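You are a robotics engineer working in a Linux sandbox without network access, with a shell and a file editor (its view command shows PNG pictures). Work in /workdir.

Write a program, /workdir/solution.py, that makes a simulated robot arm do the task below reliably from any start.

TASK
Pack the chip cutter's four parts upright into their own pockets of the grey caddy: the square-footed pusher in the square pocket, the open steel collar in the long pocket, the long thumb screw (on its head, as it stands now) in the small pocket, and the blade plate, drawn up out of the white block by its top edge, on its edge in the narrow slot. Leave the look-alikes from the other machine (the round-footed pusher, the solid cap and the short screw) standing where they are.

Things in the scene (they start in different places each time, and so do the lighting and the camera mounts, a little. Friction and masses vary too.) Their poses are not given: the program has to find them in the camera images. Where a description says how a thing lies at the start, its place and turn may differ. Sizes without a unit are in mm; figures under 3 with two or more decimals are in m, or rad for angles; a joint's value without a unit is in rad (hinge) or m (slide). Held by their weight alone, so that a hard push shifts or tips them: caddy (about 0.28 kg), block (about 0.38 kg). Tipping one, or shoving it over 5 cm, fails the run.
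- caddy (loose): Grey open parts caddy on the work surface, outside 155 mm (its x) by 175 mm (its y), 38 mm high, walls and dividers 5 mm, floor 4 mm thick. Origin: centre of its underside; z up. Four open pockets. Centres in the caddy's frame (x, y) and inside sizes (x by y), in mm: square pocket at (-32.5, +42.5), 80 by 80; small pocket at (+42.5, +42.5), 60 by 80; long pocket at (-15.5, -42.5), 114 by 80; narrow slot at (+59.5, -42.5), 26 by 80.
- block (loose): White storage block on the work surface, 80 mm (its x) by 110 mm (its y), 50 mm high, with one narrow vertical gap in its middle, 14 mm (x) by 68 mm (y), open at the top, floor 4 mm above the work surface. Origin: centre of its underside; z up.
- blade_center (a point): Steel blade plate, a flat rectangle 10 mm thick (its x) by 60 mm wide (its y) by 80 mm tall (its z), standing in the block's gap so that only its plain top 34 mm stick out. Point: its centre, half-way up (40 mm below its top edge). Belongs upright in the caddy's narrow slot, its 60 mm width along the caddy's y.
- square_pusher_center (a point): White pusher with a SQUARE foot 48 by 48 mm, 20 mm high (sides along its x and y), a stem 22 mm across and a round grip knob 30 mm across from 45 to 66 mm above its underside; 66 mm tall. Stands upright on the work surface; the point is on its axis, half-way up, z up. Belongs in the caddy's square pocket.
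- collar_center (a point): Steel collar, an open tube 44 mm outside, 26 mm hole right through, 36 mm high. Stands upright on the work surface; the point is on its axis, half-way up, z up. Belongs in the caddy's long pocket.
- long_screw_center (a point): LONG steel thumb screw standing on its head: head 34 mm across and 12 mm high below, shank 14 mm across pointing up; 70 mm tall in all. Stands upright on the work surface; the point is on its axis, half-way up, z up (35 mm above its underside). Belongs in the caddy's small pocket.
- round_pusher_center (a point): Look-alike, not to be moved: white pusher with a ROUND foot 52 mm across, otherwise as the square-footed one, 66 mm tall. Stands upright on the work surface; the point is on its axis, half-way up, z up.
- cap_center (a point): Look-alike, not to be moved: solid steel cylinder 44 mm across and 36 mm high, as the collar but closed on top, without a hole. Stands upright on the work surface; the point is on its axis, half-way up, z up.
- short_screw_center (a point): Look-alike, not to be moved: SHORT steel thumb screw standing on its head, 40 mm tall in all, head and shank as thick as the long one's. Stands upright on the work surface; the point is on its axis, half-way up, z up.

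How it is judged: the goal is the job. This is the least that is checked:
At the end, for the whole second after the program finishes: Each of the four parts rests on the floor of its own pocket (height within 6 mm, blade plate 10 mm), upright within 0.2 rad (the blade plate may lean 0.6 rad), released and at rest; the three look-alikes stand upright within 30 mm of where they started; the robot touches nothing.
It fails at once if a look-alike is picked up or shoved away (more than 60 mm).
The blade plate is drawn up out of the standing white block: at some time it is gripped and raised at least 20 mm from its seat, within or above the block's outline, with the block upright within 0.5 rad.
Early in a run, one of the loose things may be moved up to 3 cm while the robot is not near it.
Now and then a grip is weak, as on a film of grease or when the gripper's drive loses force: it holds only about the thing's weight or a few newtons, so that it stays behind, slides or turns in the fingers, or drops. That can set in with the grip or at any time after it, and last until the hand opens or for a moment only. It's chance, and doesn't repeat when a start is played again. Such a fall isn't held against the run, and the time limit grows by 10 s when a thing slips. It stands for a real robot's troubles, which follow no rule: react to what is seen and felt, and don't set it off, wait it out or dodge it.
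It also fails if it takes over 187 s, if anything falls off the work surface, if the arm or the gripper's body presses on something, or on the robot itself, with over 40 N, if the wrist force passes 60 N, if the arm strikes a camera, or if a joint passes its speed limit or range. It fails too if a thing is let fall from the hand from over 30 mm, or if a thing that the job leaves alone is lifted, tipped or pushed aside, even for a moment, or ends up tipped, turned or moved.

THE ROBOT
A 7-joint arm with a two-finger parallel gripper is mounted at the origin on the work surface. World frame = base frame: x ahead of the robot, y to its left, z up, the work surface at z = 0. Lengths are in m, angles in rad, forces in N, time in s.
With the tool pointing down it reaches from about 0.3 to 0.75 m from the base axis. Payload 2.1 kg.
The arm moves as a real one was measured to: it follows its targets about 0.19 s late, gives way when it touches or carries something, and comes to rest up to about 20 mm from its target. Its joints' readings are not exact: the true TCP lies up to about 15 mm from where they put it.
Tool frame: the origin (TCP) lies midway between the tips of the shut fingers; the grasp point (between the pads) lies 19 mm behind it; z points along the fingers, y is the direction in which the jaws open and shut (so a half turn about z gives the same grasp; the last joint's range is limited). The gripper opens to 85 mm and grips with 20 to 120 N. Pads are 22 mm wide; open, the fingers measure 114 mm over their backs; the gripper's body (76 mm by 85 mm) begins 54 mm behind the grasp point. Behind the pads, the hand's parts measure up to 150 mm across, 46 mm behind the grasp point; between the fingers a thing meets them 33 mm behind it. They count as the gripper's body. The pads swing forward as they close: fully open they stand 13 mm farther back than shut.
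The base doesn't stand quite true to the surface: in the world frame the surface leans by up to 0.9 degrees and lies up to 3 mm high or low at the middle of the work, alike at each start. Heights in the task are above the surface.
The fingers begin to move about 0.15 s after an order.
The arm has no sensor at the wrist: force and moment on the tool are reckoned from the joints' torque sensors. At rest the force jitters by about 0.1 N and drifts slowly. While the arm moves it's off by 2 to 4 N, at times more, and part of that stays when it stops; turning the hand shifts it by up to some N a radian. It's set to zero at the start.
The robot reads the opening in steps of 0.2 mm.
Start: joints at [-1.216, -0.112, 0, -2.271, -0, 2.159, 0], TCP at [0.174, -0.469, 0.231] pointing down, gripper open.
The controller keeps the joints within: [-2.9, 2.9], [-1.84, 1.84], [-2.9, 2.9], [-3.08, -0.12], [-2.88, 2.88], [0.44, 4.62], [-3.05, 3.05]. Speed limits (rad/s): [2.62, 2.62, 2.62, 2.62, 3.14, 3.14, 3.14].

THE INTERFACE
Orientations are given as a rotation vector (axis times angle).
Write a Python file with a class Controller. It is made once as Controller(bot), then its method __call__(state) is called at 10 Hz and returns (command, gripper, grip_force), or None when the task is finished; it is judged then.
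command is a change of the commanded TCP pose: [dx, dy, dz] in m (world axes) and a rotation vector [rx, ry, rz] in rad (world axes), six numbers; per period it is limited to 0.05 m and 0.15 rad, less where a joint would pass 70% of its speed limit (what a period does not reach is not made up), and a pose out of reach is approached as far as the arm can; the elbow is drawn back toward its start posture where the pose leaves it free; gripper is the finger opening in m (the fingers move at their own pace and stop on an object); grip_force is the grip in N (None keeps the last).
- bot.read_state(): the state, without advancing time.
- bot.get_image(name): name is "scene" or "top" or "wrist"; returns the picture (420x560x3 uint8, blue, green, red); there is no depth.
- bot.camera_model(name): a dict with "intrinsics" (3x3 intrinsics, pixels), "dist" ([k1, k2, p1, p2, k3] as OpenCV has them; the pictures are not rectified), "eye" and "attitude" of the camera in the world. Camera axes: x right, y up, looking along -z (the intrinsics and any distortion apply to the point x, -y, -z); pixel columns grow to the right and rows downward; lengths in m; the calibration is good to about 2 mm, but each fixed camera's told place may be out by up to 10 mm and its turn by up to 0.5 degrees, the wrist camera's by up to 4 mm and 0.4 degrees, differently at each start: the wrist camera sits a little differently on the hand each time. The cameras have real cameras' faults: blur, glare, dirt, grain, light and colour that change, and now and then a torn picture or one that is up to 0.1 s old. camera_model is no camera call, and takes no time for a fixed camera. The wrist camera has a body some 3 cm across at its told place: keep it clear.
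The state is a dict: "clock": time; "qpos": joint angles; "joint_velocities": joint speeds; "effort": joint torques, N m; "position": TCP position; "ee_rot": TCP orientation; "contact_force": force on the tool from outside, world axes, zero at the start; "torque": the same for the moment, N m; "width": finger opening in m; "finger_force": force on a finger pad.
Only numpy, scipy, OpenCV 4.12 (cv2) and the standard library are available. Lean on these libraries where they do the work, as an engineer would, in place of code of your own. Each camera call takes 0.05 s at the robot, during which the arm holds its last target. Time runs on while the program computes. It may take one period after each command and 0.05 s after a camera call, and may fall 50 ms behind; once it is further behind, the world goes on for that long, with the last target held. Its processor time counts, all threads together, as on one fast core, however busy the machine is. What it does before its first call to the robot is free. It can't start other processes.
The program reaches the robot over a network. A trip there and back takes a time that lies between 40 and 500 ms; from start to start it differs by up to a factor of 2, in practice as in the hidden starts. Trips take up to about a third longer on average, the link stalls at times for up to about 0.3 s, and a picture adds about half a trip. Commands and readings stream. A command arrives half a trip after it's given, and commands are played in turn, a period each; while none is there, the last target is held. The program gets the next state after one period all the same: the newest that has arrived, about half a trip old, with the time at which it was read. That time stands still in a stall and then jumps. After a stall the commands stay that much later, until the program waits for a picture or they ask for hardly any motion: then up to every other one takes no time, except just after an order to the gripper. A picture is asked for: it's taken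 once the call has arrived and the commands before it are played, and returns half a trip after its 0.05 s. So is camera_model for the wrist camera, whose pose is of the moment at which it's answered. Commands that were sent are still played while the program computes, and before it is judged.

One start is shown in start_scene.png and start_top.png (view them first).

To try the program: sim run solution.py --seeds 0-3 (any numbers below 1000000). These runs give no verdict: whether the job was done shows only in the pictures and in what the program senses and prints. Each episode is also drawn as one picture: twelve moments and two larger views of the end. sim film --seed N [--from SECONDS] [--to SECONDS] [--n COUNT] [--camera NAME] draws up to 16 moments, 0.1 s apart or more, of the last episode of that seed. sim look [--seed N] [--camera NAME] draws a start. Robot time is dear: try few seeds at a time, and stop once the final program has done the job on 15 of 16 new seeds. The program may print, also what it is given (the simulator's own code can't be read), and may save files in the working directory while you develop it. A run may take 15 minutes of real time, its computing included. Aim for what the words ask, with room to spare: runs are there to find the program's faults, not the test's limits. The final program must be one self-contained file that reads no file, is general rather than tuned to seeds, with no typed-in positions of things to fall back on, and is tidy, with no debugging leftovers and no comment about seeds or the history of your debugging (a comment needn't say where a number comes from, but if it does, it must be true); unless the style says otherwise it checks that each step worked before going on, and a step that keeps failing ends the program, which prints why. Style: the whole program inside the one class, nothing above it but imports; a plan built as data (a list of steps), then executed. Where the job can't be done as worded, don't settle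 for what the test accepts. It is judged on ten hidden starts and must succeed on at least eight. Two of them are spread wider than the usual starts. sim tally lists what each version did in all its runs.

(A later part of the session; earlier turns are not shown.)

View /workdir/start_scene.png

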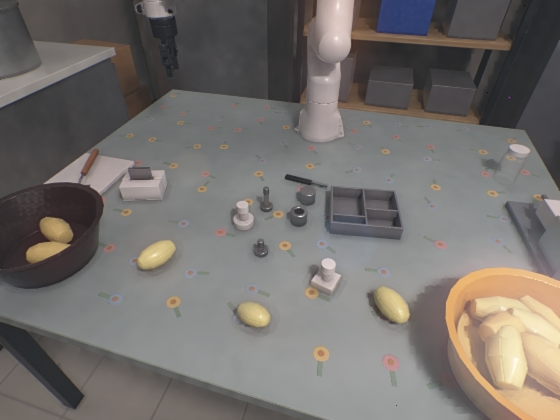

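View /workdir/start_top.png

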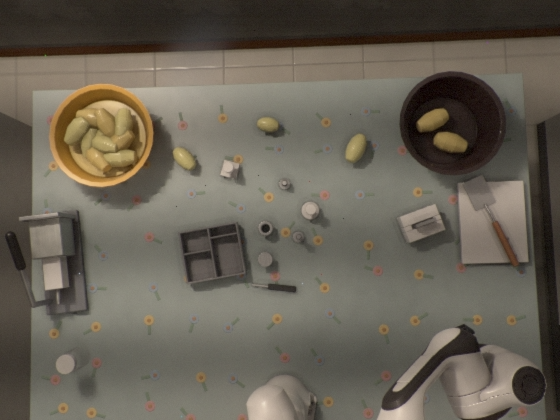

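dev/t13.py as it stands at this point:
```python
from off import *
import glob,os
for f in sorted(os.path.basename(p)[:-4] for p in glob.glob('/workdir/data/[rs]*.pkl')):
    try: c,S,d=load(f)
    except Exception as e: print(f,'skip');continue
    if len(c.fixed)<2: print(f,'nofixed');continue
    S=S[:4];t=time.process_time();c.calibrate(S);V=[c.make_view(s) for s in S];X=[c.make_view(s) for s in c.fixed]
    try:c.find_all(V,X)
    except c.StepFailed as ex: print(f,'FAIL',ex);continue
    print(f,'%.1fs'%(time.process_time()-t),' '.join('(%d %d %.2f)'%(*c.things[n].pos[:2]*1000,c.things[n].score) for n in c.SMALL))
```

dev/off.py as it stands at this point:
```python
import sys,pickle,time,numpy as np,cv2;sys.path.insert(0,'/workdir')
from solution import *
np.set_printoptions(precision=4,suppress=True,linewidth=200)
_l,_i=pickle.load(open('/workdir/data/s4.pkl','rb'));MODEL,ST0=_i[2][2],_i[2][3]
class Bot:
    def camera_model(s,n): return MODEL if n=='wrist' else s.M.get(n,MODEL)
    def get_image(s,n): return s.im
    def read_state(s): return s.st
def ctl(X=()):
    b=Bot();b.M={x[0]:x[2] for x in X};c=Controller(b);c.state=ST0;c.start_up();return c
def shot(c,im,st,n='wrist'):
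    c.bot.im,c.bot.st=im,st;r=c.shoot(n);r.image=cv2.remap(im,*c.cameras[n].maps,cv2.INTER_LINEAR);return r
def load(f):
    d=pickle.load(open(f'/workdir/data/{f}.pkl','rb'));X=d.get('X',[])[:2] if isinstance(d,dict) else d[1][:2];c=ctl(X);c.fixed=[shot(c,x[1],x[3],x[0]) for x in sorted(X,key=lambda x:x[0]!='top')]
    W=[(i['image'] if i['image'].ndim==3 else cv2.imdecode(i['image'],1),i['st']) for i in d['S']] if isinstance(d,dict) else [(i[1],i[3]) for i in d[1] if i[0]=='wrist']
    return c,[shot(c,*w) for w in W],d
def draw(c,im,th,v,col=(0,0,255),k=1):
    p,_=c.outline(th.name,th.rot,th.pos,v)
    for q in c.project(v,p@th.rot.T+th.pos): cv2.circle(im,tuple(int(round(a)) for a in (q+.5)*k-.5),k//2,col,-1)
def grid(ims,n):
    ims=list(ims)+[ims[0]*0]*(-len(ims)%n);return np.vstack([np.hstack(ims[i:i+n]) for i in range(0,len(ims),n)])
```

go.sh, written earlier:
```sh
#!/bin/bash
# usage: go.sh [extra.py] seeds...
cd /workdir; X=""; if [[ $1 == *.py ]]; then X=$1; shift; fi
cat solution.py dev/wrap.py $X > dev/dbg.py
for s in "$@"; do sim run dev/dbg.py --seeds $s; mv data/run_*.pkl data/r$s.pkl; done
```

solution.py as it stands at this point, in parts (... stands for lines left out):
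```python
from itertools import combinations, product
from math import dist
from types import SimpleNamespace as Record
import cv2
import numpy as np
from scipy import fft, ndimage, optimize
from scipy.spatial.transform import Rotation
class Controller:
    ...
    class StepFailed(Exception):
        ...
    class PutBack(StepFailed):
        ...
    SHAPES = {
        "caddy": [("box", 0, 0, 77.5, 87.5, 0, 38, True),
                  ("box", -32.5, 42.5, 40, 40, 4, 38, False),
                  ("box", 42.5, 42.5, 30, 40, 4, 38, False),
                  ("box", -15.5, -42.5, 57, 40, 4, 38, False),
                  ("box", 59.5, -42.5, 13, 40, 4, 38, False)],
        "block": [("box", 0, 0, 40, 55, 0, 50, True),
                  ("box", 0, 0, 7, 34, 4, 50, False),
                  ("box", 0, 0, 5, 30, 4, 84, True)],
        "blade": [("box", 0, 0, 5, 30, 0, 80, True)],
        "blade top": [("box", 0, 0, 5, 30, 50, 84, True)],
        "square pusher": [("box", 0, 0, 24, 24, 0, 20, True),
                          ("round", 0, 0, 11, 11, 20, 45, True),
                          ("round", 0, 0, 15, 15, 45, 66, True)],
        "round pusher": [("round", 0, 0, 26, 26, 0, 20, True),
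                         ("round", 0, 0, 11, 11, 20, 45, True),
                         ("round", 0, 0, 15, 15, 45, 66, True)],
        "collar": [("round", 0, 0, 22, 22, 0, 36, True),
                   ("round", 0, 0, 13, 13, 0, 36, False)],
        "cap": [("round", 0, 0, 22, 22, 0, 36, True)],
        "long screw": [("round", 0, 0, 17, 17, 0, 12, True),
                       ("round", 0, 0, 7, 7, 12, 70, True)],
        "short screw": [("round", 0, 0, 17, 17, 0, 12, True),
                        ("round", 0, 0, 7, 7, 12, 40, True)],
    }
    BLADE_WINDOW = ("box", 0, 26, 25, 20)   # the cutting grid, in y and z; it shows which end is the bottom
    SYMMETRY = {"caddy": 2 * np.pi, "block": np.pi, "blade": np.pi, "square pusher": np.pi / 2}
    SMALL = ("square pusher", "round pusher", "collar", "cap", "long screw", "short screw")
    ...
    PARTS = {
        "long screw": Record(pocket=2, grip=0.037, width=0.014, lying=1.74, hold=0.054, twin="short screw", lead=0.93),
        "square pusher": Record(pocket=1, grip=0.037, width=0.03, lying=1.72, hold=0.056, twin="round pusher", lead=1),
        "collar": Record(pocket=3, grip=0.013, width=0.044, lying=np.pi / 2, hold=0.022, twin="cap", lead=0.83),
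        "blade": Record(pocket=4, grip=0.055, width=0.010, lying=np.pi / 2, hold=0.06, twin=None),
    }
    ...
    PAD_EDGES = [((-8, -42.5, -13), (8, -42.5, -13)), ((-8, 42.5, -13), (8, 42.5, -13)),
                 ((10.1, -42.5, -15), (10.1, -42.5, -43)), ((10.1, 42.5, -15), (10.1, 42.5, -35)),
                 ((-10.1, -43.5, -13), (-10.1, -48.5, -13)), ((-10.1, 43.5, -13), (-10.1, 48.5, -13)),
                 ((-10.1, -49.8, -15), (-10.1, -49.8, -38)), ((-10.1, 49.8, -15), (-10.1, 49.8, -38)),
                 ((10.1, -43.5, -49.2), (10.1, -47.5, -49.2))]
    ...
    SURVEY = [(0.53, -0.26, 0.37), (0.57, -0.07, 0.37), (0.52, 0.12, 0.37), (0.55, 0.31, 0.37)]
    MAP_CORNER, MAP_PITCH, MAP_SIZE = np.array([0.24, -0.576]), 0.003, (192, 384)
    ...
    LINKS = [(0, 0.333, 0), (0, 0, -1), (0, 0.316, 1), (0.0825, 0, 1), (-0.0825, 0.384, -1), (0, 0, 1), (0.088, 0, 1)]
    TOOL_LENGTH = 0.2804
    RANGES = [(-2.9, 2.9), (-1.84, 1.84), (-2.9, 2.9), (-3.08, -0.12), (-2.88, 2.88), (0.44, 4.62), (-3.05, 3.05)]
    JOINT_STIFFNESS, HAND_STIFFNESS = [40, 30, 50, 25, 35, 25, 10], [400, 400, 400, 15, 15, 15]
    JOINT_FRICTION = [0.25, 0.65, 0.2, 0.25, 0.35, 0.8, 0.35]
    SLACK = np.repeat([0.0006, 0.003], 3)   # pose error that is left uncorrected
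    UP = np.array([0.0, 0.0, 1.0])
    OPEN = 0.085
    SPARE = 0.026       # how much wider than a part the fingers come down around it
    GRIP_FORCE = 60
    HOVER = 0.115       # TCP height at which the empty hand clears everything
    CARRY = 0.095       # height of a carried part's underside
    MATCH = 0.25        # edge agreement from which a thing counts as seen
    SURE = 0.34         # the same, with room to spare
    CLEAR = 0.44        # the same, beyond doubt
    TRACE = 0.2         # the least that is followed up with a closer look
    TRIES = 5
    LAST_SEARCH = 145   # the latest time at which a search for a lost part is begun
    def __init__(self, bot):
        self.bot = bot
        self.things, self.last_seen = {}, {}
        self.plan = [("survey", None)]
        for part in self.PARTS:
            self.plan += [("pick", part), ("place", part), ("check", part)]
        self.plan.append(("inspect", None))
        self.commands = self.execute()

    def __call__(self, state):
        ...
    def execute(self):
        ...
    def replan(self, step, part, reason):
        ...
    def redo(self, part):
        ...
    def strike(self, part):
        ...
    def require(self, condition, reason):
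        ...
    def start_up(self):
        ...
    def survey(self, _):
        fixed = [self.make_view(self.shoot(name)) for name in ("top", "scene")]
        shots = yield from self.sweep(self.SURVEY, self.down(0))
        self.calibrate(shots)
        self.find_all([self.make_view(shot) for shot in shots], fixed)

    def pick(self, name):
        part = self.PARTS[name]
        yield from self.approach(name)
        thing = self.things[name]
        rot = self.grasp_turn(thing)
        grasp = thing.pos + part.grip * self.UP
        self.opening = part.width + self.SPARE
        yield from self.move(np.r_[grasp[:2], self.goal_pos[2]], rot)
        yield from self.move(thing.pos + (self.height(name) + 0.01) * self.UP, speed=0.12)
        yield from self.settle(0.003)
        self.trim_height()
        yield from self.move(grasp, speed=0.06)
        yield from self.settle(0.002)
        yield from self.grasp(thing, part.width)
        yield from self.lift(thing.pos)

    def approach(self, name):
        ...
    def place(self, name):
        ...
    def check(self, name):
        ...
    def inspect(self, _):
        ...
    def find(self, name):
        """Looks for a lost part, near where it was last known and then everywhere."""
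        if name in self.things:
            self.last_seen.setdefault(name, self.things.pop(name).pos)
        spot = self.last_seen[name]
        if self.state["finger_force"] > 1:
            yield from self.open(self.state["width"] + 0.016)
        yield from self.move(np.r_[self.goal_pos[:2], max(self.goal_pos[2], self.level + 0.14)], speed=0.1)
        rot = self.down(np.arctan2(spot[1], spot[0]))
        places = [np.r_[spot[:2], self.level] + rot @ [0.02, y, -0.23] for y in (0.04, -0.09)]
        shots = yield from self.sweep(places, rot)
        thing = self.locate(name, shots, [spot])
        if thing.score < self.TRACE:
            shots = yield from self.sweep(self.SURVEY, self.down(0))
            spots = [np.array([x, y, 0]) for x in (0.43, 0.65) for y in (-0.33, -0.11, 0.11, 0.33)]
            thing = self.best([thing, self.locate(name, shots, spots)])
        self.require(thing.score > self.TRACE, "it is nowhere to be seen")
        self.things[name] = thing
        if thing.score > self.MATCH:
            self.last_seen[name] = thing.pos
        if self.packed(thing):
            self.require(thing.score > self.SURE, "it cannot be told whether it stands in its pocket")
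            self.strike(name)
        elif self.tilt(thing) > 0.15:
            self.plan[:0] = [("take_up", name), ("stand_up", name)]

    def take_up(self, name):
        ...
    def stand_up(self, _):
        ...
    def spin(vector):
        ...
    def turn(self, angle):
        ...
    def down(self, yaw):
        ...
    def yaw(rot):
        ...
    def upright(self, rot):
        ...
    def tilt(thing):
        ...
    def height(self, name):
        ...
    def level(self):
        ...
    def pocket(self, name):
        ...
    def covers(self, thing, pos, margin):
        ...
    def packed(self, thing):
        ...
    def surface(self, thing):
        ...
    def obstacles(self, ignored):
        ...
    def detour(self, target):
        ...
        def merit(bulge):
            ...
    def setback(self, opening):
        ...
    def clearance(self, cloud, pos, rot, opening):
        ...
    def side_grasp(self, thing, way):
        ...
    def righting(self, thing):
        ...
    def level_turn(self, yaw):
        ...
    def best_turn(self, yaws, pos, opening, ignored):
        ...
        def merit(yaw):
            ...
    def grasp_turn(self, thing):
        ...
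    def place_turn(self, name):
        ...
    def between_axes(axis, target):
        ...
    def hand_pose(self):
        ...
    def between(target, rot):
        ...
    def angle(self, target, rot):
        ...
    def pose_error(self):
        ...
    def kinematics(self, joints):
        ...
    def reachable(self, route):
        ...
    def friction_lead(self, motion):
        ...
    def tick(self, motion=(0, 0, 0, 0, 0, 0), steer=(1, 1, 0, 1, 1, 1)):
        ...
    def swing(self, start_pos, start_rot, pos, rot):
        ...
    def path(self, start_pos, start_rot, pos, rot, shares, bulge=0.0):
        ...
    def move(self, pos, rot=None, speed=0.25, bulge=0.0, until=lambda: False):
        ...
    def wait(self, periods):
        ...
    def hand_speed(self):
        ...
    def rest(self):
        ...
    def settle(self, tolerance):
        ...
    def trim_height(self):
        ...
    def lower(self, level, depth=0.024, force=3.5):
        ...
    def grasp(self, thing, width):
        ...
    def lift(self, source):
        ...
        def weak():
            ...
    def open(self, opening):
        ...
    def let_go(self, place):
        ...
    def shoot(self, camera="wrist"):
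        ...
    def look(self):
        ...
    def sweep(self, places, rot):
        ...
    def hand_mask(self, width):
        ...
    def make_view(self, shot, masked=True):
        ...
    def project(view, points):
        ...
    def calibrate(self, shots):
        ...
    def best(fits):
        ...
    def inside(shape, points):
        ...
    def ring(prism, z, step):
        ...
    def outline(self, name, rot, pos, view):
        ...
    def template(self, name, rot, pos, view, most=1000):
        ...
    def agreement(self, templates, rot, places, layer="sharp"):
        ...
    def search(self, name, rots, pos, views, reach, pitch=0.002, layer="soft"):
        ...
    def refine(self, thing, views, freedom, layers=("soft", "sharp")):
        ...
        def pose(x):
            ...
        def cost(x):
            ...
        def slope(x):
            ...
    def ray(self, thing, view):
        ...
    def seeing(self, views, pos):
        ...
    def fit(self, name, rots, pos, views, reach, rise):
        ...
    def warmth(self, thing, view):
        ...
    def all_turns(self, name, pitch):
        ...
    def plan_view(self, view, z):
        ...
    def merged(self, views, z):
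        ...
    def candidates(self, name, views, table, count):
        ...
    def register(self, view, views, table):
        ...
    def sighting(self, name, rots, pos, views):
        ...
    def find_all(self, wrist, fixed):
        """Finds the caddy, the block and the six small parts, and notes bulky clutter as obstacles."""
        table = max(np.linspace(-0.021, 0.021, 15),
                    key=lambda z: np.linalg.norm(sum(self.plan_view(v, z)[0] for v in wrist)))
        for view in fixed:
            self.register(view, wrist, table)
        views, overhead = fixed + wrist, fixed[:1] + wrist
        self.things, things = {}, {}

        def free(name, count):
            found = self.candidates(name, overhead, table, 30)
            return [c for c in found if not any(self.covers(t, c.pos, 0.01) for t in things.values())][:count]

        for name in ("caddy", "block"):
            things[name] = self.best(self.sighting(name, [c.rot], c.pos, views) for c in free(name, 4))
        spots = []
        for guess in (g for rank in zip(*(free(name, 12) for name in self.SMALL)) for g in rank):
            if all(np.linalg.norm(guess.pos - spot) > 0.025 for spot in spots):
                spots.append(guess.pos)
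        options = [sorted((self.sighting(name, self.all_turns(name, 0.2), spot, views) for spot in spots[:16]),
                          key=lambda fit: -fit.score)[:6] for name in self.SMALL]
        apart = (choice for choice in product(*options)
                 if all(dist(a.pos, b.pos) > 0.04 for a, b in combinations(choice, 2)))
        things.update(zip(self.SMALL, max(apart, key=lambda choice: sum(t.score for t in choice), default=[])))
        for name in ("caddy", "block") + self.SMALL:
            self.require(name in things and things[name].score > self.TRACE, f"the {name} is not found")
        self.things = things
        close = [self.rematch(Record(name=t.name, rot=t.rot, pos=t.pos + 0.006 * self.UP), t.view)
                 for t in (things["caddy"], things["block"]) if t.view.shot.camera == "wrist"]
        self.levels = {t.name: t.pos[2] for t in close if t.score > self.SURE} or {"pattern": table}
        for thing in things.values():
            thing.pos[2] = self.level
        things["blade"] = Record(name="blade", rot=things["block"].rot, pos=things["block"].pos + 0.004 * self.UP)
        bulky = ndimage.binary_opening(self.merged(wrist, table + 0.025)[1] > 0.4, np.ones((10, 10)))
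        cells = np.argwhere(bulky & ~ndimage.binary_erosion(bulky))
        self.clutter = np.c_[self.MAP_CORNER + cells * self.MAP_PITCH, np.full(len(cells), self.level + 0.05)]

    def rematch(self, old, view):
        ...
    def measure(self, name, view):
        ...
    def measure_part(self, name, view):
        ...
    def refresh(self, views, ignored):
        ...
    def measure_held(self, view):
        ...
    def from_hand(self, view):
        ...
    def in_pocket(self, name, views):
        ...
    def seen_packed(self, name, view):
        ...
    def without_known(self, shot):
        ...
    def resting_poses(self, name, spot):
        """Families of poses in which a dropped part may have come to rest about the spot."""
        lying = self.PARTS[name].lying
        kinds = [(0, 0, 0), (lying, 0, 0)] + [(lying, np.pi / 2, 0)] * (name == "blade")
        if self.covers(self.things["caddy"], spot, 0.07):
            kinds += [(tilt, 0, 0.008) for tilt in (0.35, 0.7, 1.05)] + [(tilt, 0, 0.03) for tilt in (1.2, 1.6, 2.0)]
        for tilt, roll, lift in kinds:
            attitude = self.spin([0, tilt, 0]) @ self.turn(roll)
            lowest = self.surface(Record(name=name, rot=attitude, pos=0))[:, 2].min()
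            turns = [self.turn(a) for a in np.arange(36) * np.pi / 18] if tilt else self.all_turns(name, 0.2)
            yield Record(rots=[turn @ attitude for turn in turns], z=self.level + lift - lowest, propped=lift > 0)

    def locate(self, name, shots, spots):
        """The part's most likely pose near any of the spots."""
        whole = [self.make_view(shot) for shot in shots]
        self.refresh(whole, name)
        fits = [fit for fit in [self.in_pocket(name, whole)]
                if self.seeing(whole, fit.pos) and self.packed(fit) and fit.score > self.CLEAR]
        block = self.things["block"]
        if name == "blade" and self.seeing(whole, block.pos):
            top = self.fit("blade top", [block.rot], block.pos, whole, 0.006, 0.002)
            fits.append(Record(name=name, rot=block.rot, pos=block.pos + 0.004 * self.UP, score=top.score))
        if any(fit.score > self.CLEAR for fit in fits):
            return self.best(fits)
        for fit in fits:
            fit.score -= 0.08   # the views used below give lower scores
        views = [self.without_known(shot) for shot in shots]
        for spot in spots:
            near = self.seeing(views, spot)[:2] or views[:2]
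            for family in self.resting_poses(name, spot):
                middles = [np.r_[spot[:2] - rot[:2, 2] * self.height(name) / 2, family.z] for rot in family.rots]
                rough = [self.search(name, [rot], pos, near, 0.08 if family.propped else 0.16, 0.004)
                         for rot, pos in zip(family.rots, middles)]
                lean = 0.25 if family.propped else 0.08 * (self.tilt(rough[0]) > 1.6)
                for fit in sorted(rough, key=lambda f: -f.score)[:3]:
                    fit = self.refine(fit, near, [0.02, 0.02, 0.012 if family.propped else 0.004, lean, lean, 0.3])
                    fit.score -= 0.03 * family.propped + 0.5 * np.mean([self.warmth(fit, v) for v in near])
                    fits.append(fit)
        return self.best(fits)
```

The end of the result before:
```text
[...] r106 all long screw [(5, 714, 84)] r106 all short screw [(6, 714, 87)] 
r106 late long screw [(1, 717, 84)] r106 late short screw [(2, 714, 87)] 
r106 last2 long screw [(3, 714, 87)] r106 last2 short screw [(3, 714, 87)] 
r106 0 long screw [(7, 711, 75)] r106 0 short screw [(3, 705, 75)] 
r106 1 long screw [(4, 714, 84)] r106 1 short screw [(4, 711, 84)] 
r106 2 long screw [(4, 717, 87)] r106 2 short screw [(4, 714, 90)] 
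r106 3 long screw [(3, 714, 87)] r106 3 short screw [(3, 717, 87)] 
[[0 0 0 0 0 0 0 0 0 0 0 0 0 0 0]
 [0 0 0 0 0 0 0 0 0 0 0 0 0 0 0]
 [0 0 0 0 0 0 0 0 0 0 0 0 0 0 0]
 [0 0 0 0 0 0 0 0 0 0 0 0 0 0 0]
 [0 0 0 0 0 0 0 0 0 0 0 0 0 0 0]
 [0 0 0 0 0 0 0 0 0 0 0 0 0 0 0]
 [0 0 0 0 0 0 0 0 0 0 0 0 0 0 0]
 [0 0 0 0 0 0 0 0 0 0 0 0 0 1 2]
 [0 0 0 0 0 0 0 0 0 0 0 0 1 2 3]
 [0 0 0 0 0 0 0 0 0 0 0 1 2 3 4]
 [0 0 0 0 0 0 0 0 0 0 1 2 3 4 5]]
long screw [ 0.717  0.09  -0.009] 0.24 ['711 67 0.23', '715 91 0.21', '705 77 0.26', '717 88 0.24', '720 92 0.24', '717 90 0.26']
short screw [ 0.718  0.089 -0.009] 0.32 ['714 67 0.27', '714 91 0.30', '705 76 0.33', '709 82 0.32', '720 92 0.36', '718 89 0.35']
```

```bash
cd /workdir && cp solution.py dev/v_3.py && python3 - <<'E'
s=open('solution.py').read()
def rep(a,b,n=1):
    global s
    assert s.count(a)==n,a
    s=s.replace(a,b)
rep('''        def free(name, count):
            found = self.candidates(name, overhead, table, 30)
''','''        def free(name, count, some=overhead):
            found = self.candidates(name, some, table, 40)
''')
rep('''        for guess in (g for rank in zip(*(free(name, 12) for name in self.SMALL)) for g in rank):
            if all(np.linalg.norm(guess.pos - spot) > 0.025 for spot in spots):
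                spots.append(guess.pos)
''','''        for some, name in product((wrist[1:], overhead), self.SMALL):   # the first views may precede a nudge
            for guess in free(name, 10 if "screw" in name else 4, some):
                if all(dist(guess.pos, spot) > 0.025 for spot in spots):
                    spots.append(guess.pos)
''')
rep("for spot in spots[:16]),","for spot in spots),")
rep('''            self.require(name in things and things[name].score > self.TRACE, f"the {name} is not found")
''','''            least = self.MATCH if name in self.PARTS else self.TRACE
            self.require(name in things and things[name].score > least, f"the {name} is not found")
''')
rep('''        self.things, self.last_seen = {}, {}
''','''        self.things, self.last_seen, self.touched = {}, {}, set()
''')
rep('''        shots = yield from self.sweep(self.SURVEY, self.down(0))
        self.calibrate(shots)
''','''        shots = self.first_shots = yield from self.sweep(self.SURVEY, self.down(0))
        self.calibrate(shots)
''')
rep('''        yield from self.approach(name)
''','''        yield from self.approach(name)
        self.touched.add(name)
''')
rep('''        if thing.score < self.TRACE:
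''','''        if thing.score < (self.TRACE if name in self.touched else self.SURE):
''')
rep('''        kinds = [(0, 0, 0), (lying, 0, 0)] + [(lying, np.pi / 2, 0)] * (name == "blade")
        if self.covers(self.things["caddy"], spot, 0.07):
            kinds += [(tilt, 0, 0.008) for tilt in (0.35, 0.7, 1.05)] + [(tilt, 0, 0.03) for tilt in (1.2, 1.6, 2.0)]
        for tilt, roll, lift in kinds:
''','''        kinds = [(0, 0, 0), (lying, 0, 0)] + [(lying, np.pi / 2, 0)] * (name == "blade")
        if self.covers(self.things["caddy"], spot, 0.07):
            kinds += [(tilt, 0, 0.008) for tilt in (0.35, 0.7, 1.05)] + [(tilt, 0, 0.03) for tilt in (1.2, 1.6, 2.0)]
        for tilt, roll, lift in kinds if name in self.touched else kinds[:1]:
''')
rep('''"""Families of poses in which a dropped part may have come to rest about the spot."""''','''"""Families of poses in which a part may rest about the spot; one that was never touched still stands."""''')
rep('''        views = [self.without_known(shot) for shot in shots]
''','''        views, earlier = ([self.without_known(shot) for shot in some] for some in (shots, self.first_shots))
''')
rep('''                    fits.append(fit)
        return self.best(fits)''','''                    fit.score -= self.staleness(fit, earlier)
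                    fits.append(fit)
        return self.best(fits)

    def staleness(self, thing, earlier):
        """How clearly a supposed fallen part already lay there in the survey, which makes it something else."""
        views = self.seeing(earlier, thing.pos)
        if self.tilt(thing) < 0.15 or not views:
            return 0
        return max(0, self.search(thing.name, [thing.rot], thing.pos, views, 0.008, 0.001, "sharp").score - 0.1)''')
open('solution.py','w').write(s)
E
awk 'length>120' solution.py; cd dev; python3 t13.py | grep -v nofixed; cat lv.py
```

```text
r106 4.0s (687 -171 0.52) (425 80 0.57) (666 -50 0.54) (594 53 0.53) (519 29 0.49) (718 89 0.32)
r118 4.4s (557 -52 0.45) (622 76 0.42) (501 -130 0.46) (752 69 0.43) (628 -87 0.36) (527 66 0.32)
r120 4.4s (659 -123 0.43) (531 -102 0.46) (634 -36 0.58) (446 -95 0.56) (692 121 0.37) (471 47 0.39)
r126 3.9s (441 104 0.54) (562 36 0.54) (501 -17 0.52) (600 -87 0.66) (647 32 0.40) (728 -70 0.43)
r133 3.7s (659 -29 0.53) (442 94 0.57) (601 81 0.55) (564 -80 0.55) (499 -136 0.39) (743 23 0.32)
r139 4.4s (683 -61 0.51) (557 -67 0.55) (449 47 0.59) (484 -96 0.42) (606 15 0.31) (743 -6 0.40)
r22 4.5s (565 29 0.50) (661 68 0.52) (492 13 0.55) (683 -62 0.61) (453 -74 0.42) (408 88 0.42)
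r23 4.3s (542 -87 0.53) (725 -108 0.47) (544 160 0.59) (410 -94 0.59) (722 29 0.40) (476 60 0.42)
r27 4.5s (554 28 0.50) (416 -66 0.53) (604 132 0.57) (706 -60 0.57) (492 115 0.40) (716 25 0.37)
r28 4.6s (484 -64 0.49) (705 76 0.47) (672 -1 0.56) (601 -30 0.56) (482 121 0.43) (610 68 0.41)
r29 4.2s (677 160 0.45) (508 -40 0.54) (718 76 0.55) (440 36 0.52) (622 -169 0.30) (545 -111 0.39)
s11 3.9s (501 -75 0.51) (418 -111 0.52) (620 -12 0.58) (542 79 0.60) (579 148 0.41) (579 -99 0.41)
s14 3.9s (599 -7 0.48) (544 -85 0.55) (480 173 0.57) (704 -74 0.59) (462 41 0.41) (425 98 0.39)
s18 4.0s (543 27 0.54) (453 60 0.55) (635 -31 0.49) (721 -44 0.44) (442 -18 0.37) (670 79 0.37)
s4 3.5s (546 -46 0.51) (450 84 0.57) (646 -38 0.58) (739 -99 0.56) (534 24 0.43) (695 71 0.40)
s6 4.5s (587 -17 0.46) (753 -47 0.50) (504 -82 0.55) (427 -44 0.58) (550 80 0.42) (469 45 0.44)
s9 4.1s (528 117 0.53) (595 50 0.50) (471 -36 0.55) (668 -55 0.50) (444 -151 0.43) (679 107 0.34)
from off import *
o=[]
for f in sys.argv[1:]:
    c,S,d=load(f);c.mount.eye=d['model'][2]
    for _,name,things,level,idx,spots in d['E']:
        c.things={k:Record(**v) for k,v in things.items()};c.levels={0:level};t=time.process_time()
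        th=c.locate(name,[S[i] for i in idx],spots);print(f,name,th.pos,th.rot[:,2],'%.2f'%th.score,'%.1fs'%(time.process_time()-t))
        for i in idx[:2]:
            v=c.make_view(S[i]);im=cv2.resize(S[i].image,None,fx=2,fy=2,interpolation=cv2.INTER_CUBIC);im=np.uint8(255*(im/255)**.7);draw(c,im,th,v,k=2)
            if th.score<.3:im=cv2.resize(im,(480,400));o.append(im);continue
            u=np.clip(np.int32(c.project(v,(th.pos+th.rot[:,2]*.03))*2),[240,200],[880,640]);im=im[u[1]-200:u[1]+200,u[0]-240:u[0]+240].copy();cv2.putText(im,'%s %s %.2f'%(f,name,th.score),(4,20),0,.6,(0,255,255),1);o.append(im)
cv2.imwrite('pics/a.png',grid(o,4))
```

```bash
cd /workdir/dev && cat > t21.py <<'E'
from off import *
print('real drops')
for f in 'd24 d27 d28 d29'.split():
    c,S,d=load(f);c.mount.eye=d['model'][2];c.first_shots=S[:4];c.touched=set(c.PARTS);o=c.staleness
    for _,name,things,level,idx,spots in d['E'][:4]:
        if len(spots)>1 and f!='d29':continue
        out=[]
        for fn in (lambda *a:0,o):
            c.staleness=fn;c.things={k:Record(**v) for k,v in things.items()};c.levels={0:level};t=time.process_time()
            th=c.locate(name,[S[i] for i in idx],spots);out.append('(%d %d) tilt %.1f %.2f %.1fs'%(*th.pos[:2]*1e3,c.tilt(th),th.score,time.process_time()-t))
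        print(f,name,len(spots),' -> '.join(out))
G=[np.array([x, y, 0]) for x in (0.43, 0.65) for y in (-0.33, -0.11, 0.11, 0.33)]
print('knife')
c,S,d=load('r139');c.calibrate(S[:4]);c.first_shots=S[:4];c.find_all([c.make_view(s) for s in S[:4]],[c.make_view(s) for s in c.fixed]);c.touched=set(c.PARTS);o=c.staleness
for n in ('long screw','blade'):
  for fn in (lambda *a:0,o):
    c.staleness=fn;th=c.locate(n,[S[4]],[np.array([.38,0,0])]);print(n,th.pos,c.tilt(th),th.score)
print('untouched')
for f in 'r139 r133 r118 r106 r120 r126 r29 r23 r22'.split():
    c,S,d=load(f);c.calibrate(S[:4]);c.first_shots=S[:4];c.find_all([c.make_view(s) for s in S[:4]],[c.make_view(s) for s in c.fixed]);r=[]
    for n in ('long screw','square pusher','collar'):
        old=c.things.pop(n);t=time.process_time();th=c.locate(n,S[:4],G);c.things[n]=old;r.append('%s off %d sc %.2f %.1fs'%(n,dist(th.pos[:2],old.pos[:2])*1e3,th.score,time.process_time()-t))
    print(f,' | '.join(r))
E
python3 t21.py
```

```text
real drops
d24 long screw 1 (450 45) tilt 1.7 0.35 2.2s -> (450 45) tilt 1.7 0.35 2.3s
d24 blade 1 (645 96) tilt 1.6 0.45 4.8s -> (645 96) tilt 1.6 0.45 5.0s
d24 blade 1 (645 96) tilt 1.6 0.47 4.3s -> (645 96) tilt 1.6 0.47 4.3s
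d27 long screw 1 (552 -219) tilt 0.0 0.58 0.3s -> (552 -219) tilt 0.0 0.58 0.3s
d27 square pusher 1 (485 -207) tilt 0.0 0.68 0.7s -> (485 -207) tilt 0.0 0.68 0.7s
d27 collar 1 (464 -316) tilt 1.6 0.29 8.2s -> (464 -316) tilt 1.6 0.29 8.5s
d27 blade 1 (449 -278) tilt 1.6 0.14 12.1s -> (449 -278) tilt 1.6 0.14 12.9s
d28 long screw 1 (539 274) tilt 0.0 0.59 0.3s -> (539 274) tilt 0.0 0.59 0.3s
d28 square pusher 1 (465 316) tilt 0.0 0.60 0.7s -> (465 316) tilt 0.0 0.60 0.7s
d28 collar 1 (409 248) tilt 1.6 0.34 8.5s -> (409 248) tilt 1.6 0.34 8.8s
d28 blade 1 (485 62) tilt 1.6 0.44 12.2s -> (485 62) tilt 1.6 0.44 13.3s
d29 square pusher 1 (676 196) tilt 1.7 0.16 10.3s -> (676 196) tilt 1.7 0.16 10.6s
d29 square pusher 8 (692 195) tilt 1.7 0.34 34.0s -> (692 195) tilt 1.7 0.34 35.4s
d29 square pusher 1 (675 196) tilt 1.7 0.16 10.4s -> (675 196) tilt 1.7 0.16 10.7s
d29 square pusher 8 (693 195) tilt 1.7 0.34 35.2s -> (693 195) tilt 1.7 0.34 36.8s
knife
long screw [ 0.3829 -0.0279  0.0178] 1.743120800779038 0.25233337
long screw [ 0.3832 -0.106   0.0158] 1.7373908968917764 0.23215115
blade [0.3959 0.008  0.0277] 1.5707963267948966 0.3002052903175354
blade [ 0.3808 -0.0378 -0.0065] 0.0 0.2683517038822174
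untouched
r139 long screw off 8 sc 0.27 2.4s | square pusher off 0 sc 0.37 7.0s | collar off 0 sc 0.41 2.5s
r133 long screw off 28 sc 0.22 2.4s | square pusher off 0 sc 0.44 7.1s | collar off 0 sc 0.42 2.4s
r118 long screw off 0 sc 0.23 2.6s | square pusher off 0 sc 0.43 7.4s | collar off 2 sc 0.30 2.6s
r106 long screw off 0 sc 0.41 2.8s | square pusher off 1 sc 0.41 7.7s | collar off 1 sc 0.38 2.9s
r120 long screw off 5 sc 0.22 2.8s | square pusher off 0 sc 0.33 7.5s | collar off 0 sc 0.40 2.8s
r126 long screw off 0 sc 0.40 2.6s | square pusher off 0 sc 0.41 7.5s | collar off 2 sc 0.35 2.5s
r29 long screw off 3 sc 0.29 2.7s | square pusher off 3 sc 0.29 7.5s | collar off 1 sc 0.29 3.0s
r23 long screw off 7 sc 0.30 2.5s | square pusher off 0 sc 0.45 7.1s | collar off 1 sc 0.42 2.4s
r22 long screw off 0 sc 0.30 2.5s | square pusher off 1 sc 0.38 7.0s | collar off 1 sc 0.41 2.5s
```

```bash
cd /workdir/dev && cat > t22.py <<'E'
from off import *
def mk(c,log):
    def st(th,earlier):
        v=c.seeing(earlier,th.pos)
        b=c.search(th.name,[th.rot],th.pos,v,.008,.001,'sharp').score if v else -1
        b2=max([c.search(th.name,[th.rot],th.pos,[u],.008,.001,'sharp').score for u in v],default=-1)
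        log.append((th.score,b,b2,*th.pos[:2]*1e3,c.tilt(th)));return 0
    c.staleness=st
for f in 'd24 d27 d28'.split():
    c,S,d=load(f);c.mount.eye=d['model'][2];c.first_shots=S[:4];c.touched=set(c.PARTS)
    for _,name,things,level,idx,spots in d['E'][:4]:
        log=[];mk(c,log);c.things={k:Record(**v) for k,v in things.items()};c.levels={0:level}
        c.locate(name,[S[i] for i in idx],spots[:1]);print(f,name,' | '.join('%.2f b%.2f m%.2f (%d %d) %.1f'%x for x in sorted(log)[::-1][:3]))
for f,k in (('r139',4),('r126',7),('r126',10)):
  c,S,d=load(f);c.calibrate(S[:4]);c.first_shots=S[:4];c.find_all([c.make_view(s) for s in S[:4]],[c.make_view(s) for s in c.fixed]);c.touched=set(c.PARTS)
  for n in ('long screw','blade','collar','square pusher'):
    log=[];mk(c,log);c.locate(n,[S[k]],[np.array([.38,0,0])]);print(f,n,' | '.join('%.2f b%.2f m%.2f (%d %d) %.1f'%x for x in sorted(log)[::-1][:5]))
E
python3 t22.py
```

```text
d24 long screw 0.35 b0.02 m0.04 (450 45) 1.7 | 0.29 b0.03 m0.05 (450 45) 1.7 | 0.20 b-1.00 m-1.00 (332 -105) 1.7
d24 blade 0.45 b0.01 m0.03 (645 96) 1.6 | 0.45 b0.01 m0.02 (645 96) 1.6 | 0.37 b0.01 m0.02 (697 93) 1.6
d24 blade 0.47 b0.01 m0.02 (645 96) 1.6 | 0.47 b0.01 m0.02 (645 96) 1.6 | 0.26 b0.01 m0.02 (667 63) 1.6
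d27 long screw 
d27 square pusher 
d27 collar 0.29 b0.07 m0.12 (464 -316) 1.6 | 0.24 b0.08 m0.13 (468 -306) 1.6 | 0.22 b0.05 m0.07 (435 -291) 1.6
d27 blade 0.14 b0.02 m0.03 (449 -278) 1.6 | 0.14 b0.01 m0.02 (461 -330) 1.6 | 0.12 b0.04 m0.05 (447 -288) 0.0
d28 long screw 
d28 square pusher 
d28 collar 0.34 b0.03 m0.07 (409 248) 1.6 | 0.33 b0.03 m0.07 (409 247) 1.6 | 0.31 b0.05 m0.05 (430 219) 1.6
d28 blade 0.44 b0.01 m0.02 (485 62) 1.6 | 0.44 b0.01 m0.02 (485 62) 1.6 | 0.28 b0.01 m0.02 (448 26) 1.6
r139 long screw 0.25 b0.13 m0.17 (382 -27) 1.7 | 0.23 b0.10 m0.13 (383 -106) 1.7 | 0.14 b0.02 m0.08 (512 -102) 1.8 | 0.11 b0.05 m0.11 (480 -72) 0.0
r139 blade 0.30 b0.15 m0.19 (395 7) 1.6 | 0.29 b0.16 m0.17 (395 -74) 1.6 | 0.27 b0.09 m0.16 (380 -37) 0.0 | 0.25 b0.05 m0.06 (371 -1) 0.0 | 0.17 b0.12 m0.20 (400 -51) 1.6
r139 collar 0.43 b0.03 m0.08 (554 -96) 1.6 | 0.24 b0.09 m0.23 (413 28) 1.6 | 0.23 b0.03 m0.10 (548 -90) 1.6 | 0.10 b0.04 m0.16 (405 46) 0.0
r139 square pusher 0.19 b0.04 m0.15 (416 3) 0.0 | 0.16 b0.06 m0.10 (399 3) 1.8 | 0.14 b0.04 m0.13 (425 3) 1.7 | 0.13 b0.02 m0.02 (530 -153) 0.0 | 0.11 b0.05 m0.12 (409 47) 0.0
r126 long screw 0.26 b0.18 m0.24 (373 -62) 1.6 | 0.26 b0.16 m0.20 (387 7) 1.8 | 0.14 b0.04 m0.07 (394 -54) 1.8 | 0.06 b0.09 m0.14 (389 50) 0.0
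r126 blade 0.31 b0.21 m0.26 (395 64) 1.6 | 0.29 b0.14 m0.20 (378 -13) 1.6 | 0.22 b0.11 m0.11 (384 35) 0.0 | 0.17 b0.09 m0.11 (375 2) 0.0 | 0.16 b0.08 m0.10 (380 12) 0.0
r126 collar 0.32 b-1.00 m-1.00 (330 -8) 1.6 | 0.24 b0.10 m0.14 (401 -21) 1.6 | 0.18 b-1.00 m-1.00 (347 8) 1.6 | 0.09 b-1.00 m-1.00 (345 -13) 0.0
r126 square pusher 0.17 b-1.00 m-1.00 (351 -11) 0.0 | 0.12 b0.06 m0.09 (386 -39) 1.8 | 0.12 b0.02 m0.07 (498 58) 1.7 | 0.11 b-1.00 m-1.00 (342 -6) 1.7 | 0.10 b-1.00 m-1.00 (352 -2) 0.0
r126 long screw 0.27 b0.14 m0.17 (372 -84) 1.8 | 0.20 b0.16 m0.16 (367 -78) 1.7 | 0.18 b0.18 m0.18 (366 -78) 1.7 | 0.11 b0.06 m0.10 (373 -51) 0.0
r126 blade 0.30 b0.12 m0.19 (401 -8) 1.6 | 0.28 b0.13 m0.18 (383 -84) 1.6 | 0.23 b0.12 m0.13 (399 -42) 0.0 | 0.23 b0.11 m0.13 (399 -42) 0.0 | 0.20 b0.06 m0.13 (524 -183) 1.6
r126 collar 0.18 b0.14 m0.14 (363 42) 1.6 | 0.18 b0.14 m0.14 (363 43) 1.6 | 0.18 b-1.00 m-1.00 (349 -42) 1.6 | 0.08 b0.03 m0.13 (474 -21) 0.0
r126 square pusher 0.15 b0.10 m0.10 (370 43) 0.0 | 0.11 b0.02 m0.08 (537 14) 1.8 | 0.10 b0.09 m0.09 (370 48) 0.0 | 0.10 b-1.00 m-1.00 (323 36) 1.8 | 0.09 b0.02 m0.06 (468 -34) 0.0
```

```bash
cd /workdir && python3 - <<'E'
s=open('solution.py').read()
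def rep(a,b,n=1):
    global s
    assert s.count(a)==n,a
    s=s.replace(a,b)
rep('''            least = self.MATCH if name in self.PARTS else self.TRACE
            self.require(name in things and things[name].score > least, f"the {name} is not found")
''','''            self.require(name in things and things[name].score > self.TRACE, f"the {name} is not found")
''')
rep('''        views = self.seeing(earlier, thing.pos)
        if self.tilt(thing) < 0.15 or not views:
            return 0
        return max(0, self.search(thing.name, [thing.rot], thing.pos, views, 0.008, 0.001, "sharp").score - 0.1)''',
'''        views = self.seeing(earlier, thing.pos) if self.tilt(thing) > 0.15 else []
        fits = [self.search(thing.name, [thing.rot], thing.pos, [view], 0.008, 0.001, "sharp") for view in views]
        return max([0] + [fit.score - 0.03 for fit in fits])''')
open('solution.py','w').write(s)
E
awk 'length>120' solution.py; (cd dev; python3 t21.py | sed '/untouched/,$d')
cat > dev/x_junk.py <<'E'

_i2=Controller.__init__
def _init2(s,bot):
    _i2(s,bot); s.plan=s.plan[:4]
Controller.__init__=_init2
_fa=Controller.find_all
def _fa2(s,*a):
    _fa(s,*a); s.things['long screw'].pos=np.array([.407,.055,s.level])
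Controller.find_all=_fa2
E
dev/go.sh dev/x_junk.py 139
```

```text
real drops
d24 long screw 1 (450 45) tilt 1.7 0.35 2.1s -> (450 45) tilt 1.7 0.34 2.2s
d24 blade 1 (645 96) tilt 1.6 0.45 4.7s -> (645 96) tilt 1.6 0.45 5.1s
d24 blade 1 (645 96) tilt 1.6 0.47 4.3s -> (645 96) tilt 1.6 0.47 4.3s
d27 long screw 1 (552 -219) tilt 0.0 0.58 0.3s -> (552 -219) tilt 0.0 0.58 0.4s
d27 square pusher 1 (485 -207) tilt 0.0 0.68 0.7s -> (485 -207) tilt 0.0 0.68 0.7s
d27 collar 1 (464 -316) tilt 1.6 0.29 8.5s -> (464 -316) tilt 1.6 0.20 8.6s
d27 blade 1 (449 -278) tilt 1.6 0.14 12.5s -> (449 -278) tilt 1.6 0.14 12.9s
d28 long screw 1 (539 274) tilt 0.0 0.59 0.3s -> (539 274) tilt 0.0 0.59 0.3s
d28 square pusher 1 (465 316) tilt 0.0 0.60 0.7s -> (465 316) tilt 0.0 0.60 0.7s
d28 collar 1 (409 248) tilt 1.6 0.34 8.4s -> (409 248) tilt 1.6 0.30 8.4s
d28 blade 1 (485 62) tilt 1.6 0.44 11.9s -> (485 62) tilt 1.6 0.44 12.8s
d29 square pusher 1 (676 196) tilt 1.7 0.16 9.9s -> (676 196) tilt 1.7 0.12 10.3s
d29 square pusher 8 (692 195) tilt 1.7 0.34 31.9s -> (692 195) tilt 1.7 0.30 32.3s
d29 square pusher 1 (675 196) tilt 1.7 0.16 9.6s -> (675 196) tilt 1.7 0.12 10.2s
d29 square pusher 8 (693 195) tilt 1.7 0.34 32.8s -> (693 195) tilt 1.7 0.30 33.8s
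knife
long screw [ 0.3829 -0.0279  0.0178] 1.743120800779038 0.25233337
long screw [ 0.3832 -0.106   0.0158] 1.7373908968917764 0.13724336
blade [0.3959 0.008  0.0277] 1.5707963267948966 0.3002052903175354
blade [ 0.3808 -0.0378 -0.0065] 0.0 0.2683517038822174
seed 139: ran (52.41 s, 5.78 s of it while the program computed)
  peaks (forces smoothed over 0.04 s; joint_speed as a share of its limit): {'wrist_N': 7.59, 'joint_speed': 0.46}
  printed:
    0.0 survey None
       found caddy 0.51 block 0.47 square pusher 0.51 round pusher 0.55 collar 0.59 cap 0.42 long screw 0.31 short screw 0.40 -0.0018872315516811108
    11.4 pick long screw
    18.7 s: 'pick long screw' failed: the long screw is not seen where it was
    18.7 find long screw
       located [ 0.4395 -0.0929 -0.0059] axis [0. 0. 1.] 0.10
       located [ 0.6028  0.0062 -0.0012] axis [0. 0. 1.] 0.26
    33.2 pick long screw
       measure long screw [ 0.6042  0.0113 -0.0023] d [ 1.4561  5.1355 -0.3846] yaw 0.00 sc 0.38
       fits round pusher 0.63
       closed 0.0124 58.9 [ 0.0014  0.001  -0.0011  0.0002 -0.0001 -0.0067]
    41.7 place long screw
       held [ 1.2788 -0.     38.1884] [-0.662  0.    32.998] tilt 0.00 ['0.29', '0.31']
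       measure caddy [0.4818 0.256  0.0038] d [-4.2354 -1.3006  4.194 ] yaw -0.43 sc 0.63
       gap 1.4 mm err [-0.0013  0.001  -0.0009  0.0034 -0.0027]
    49.7 check long screw
       packed long screw True 0.63 [ 4.525   2.1488 -2.7446] tilt 0.00
    All four parts are packed.
seed 139 drawn, picture: /workdir/pics/film_76_139.png
1 run
```

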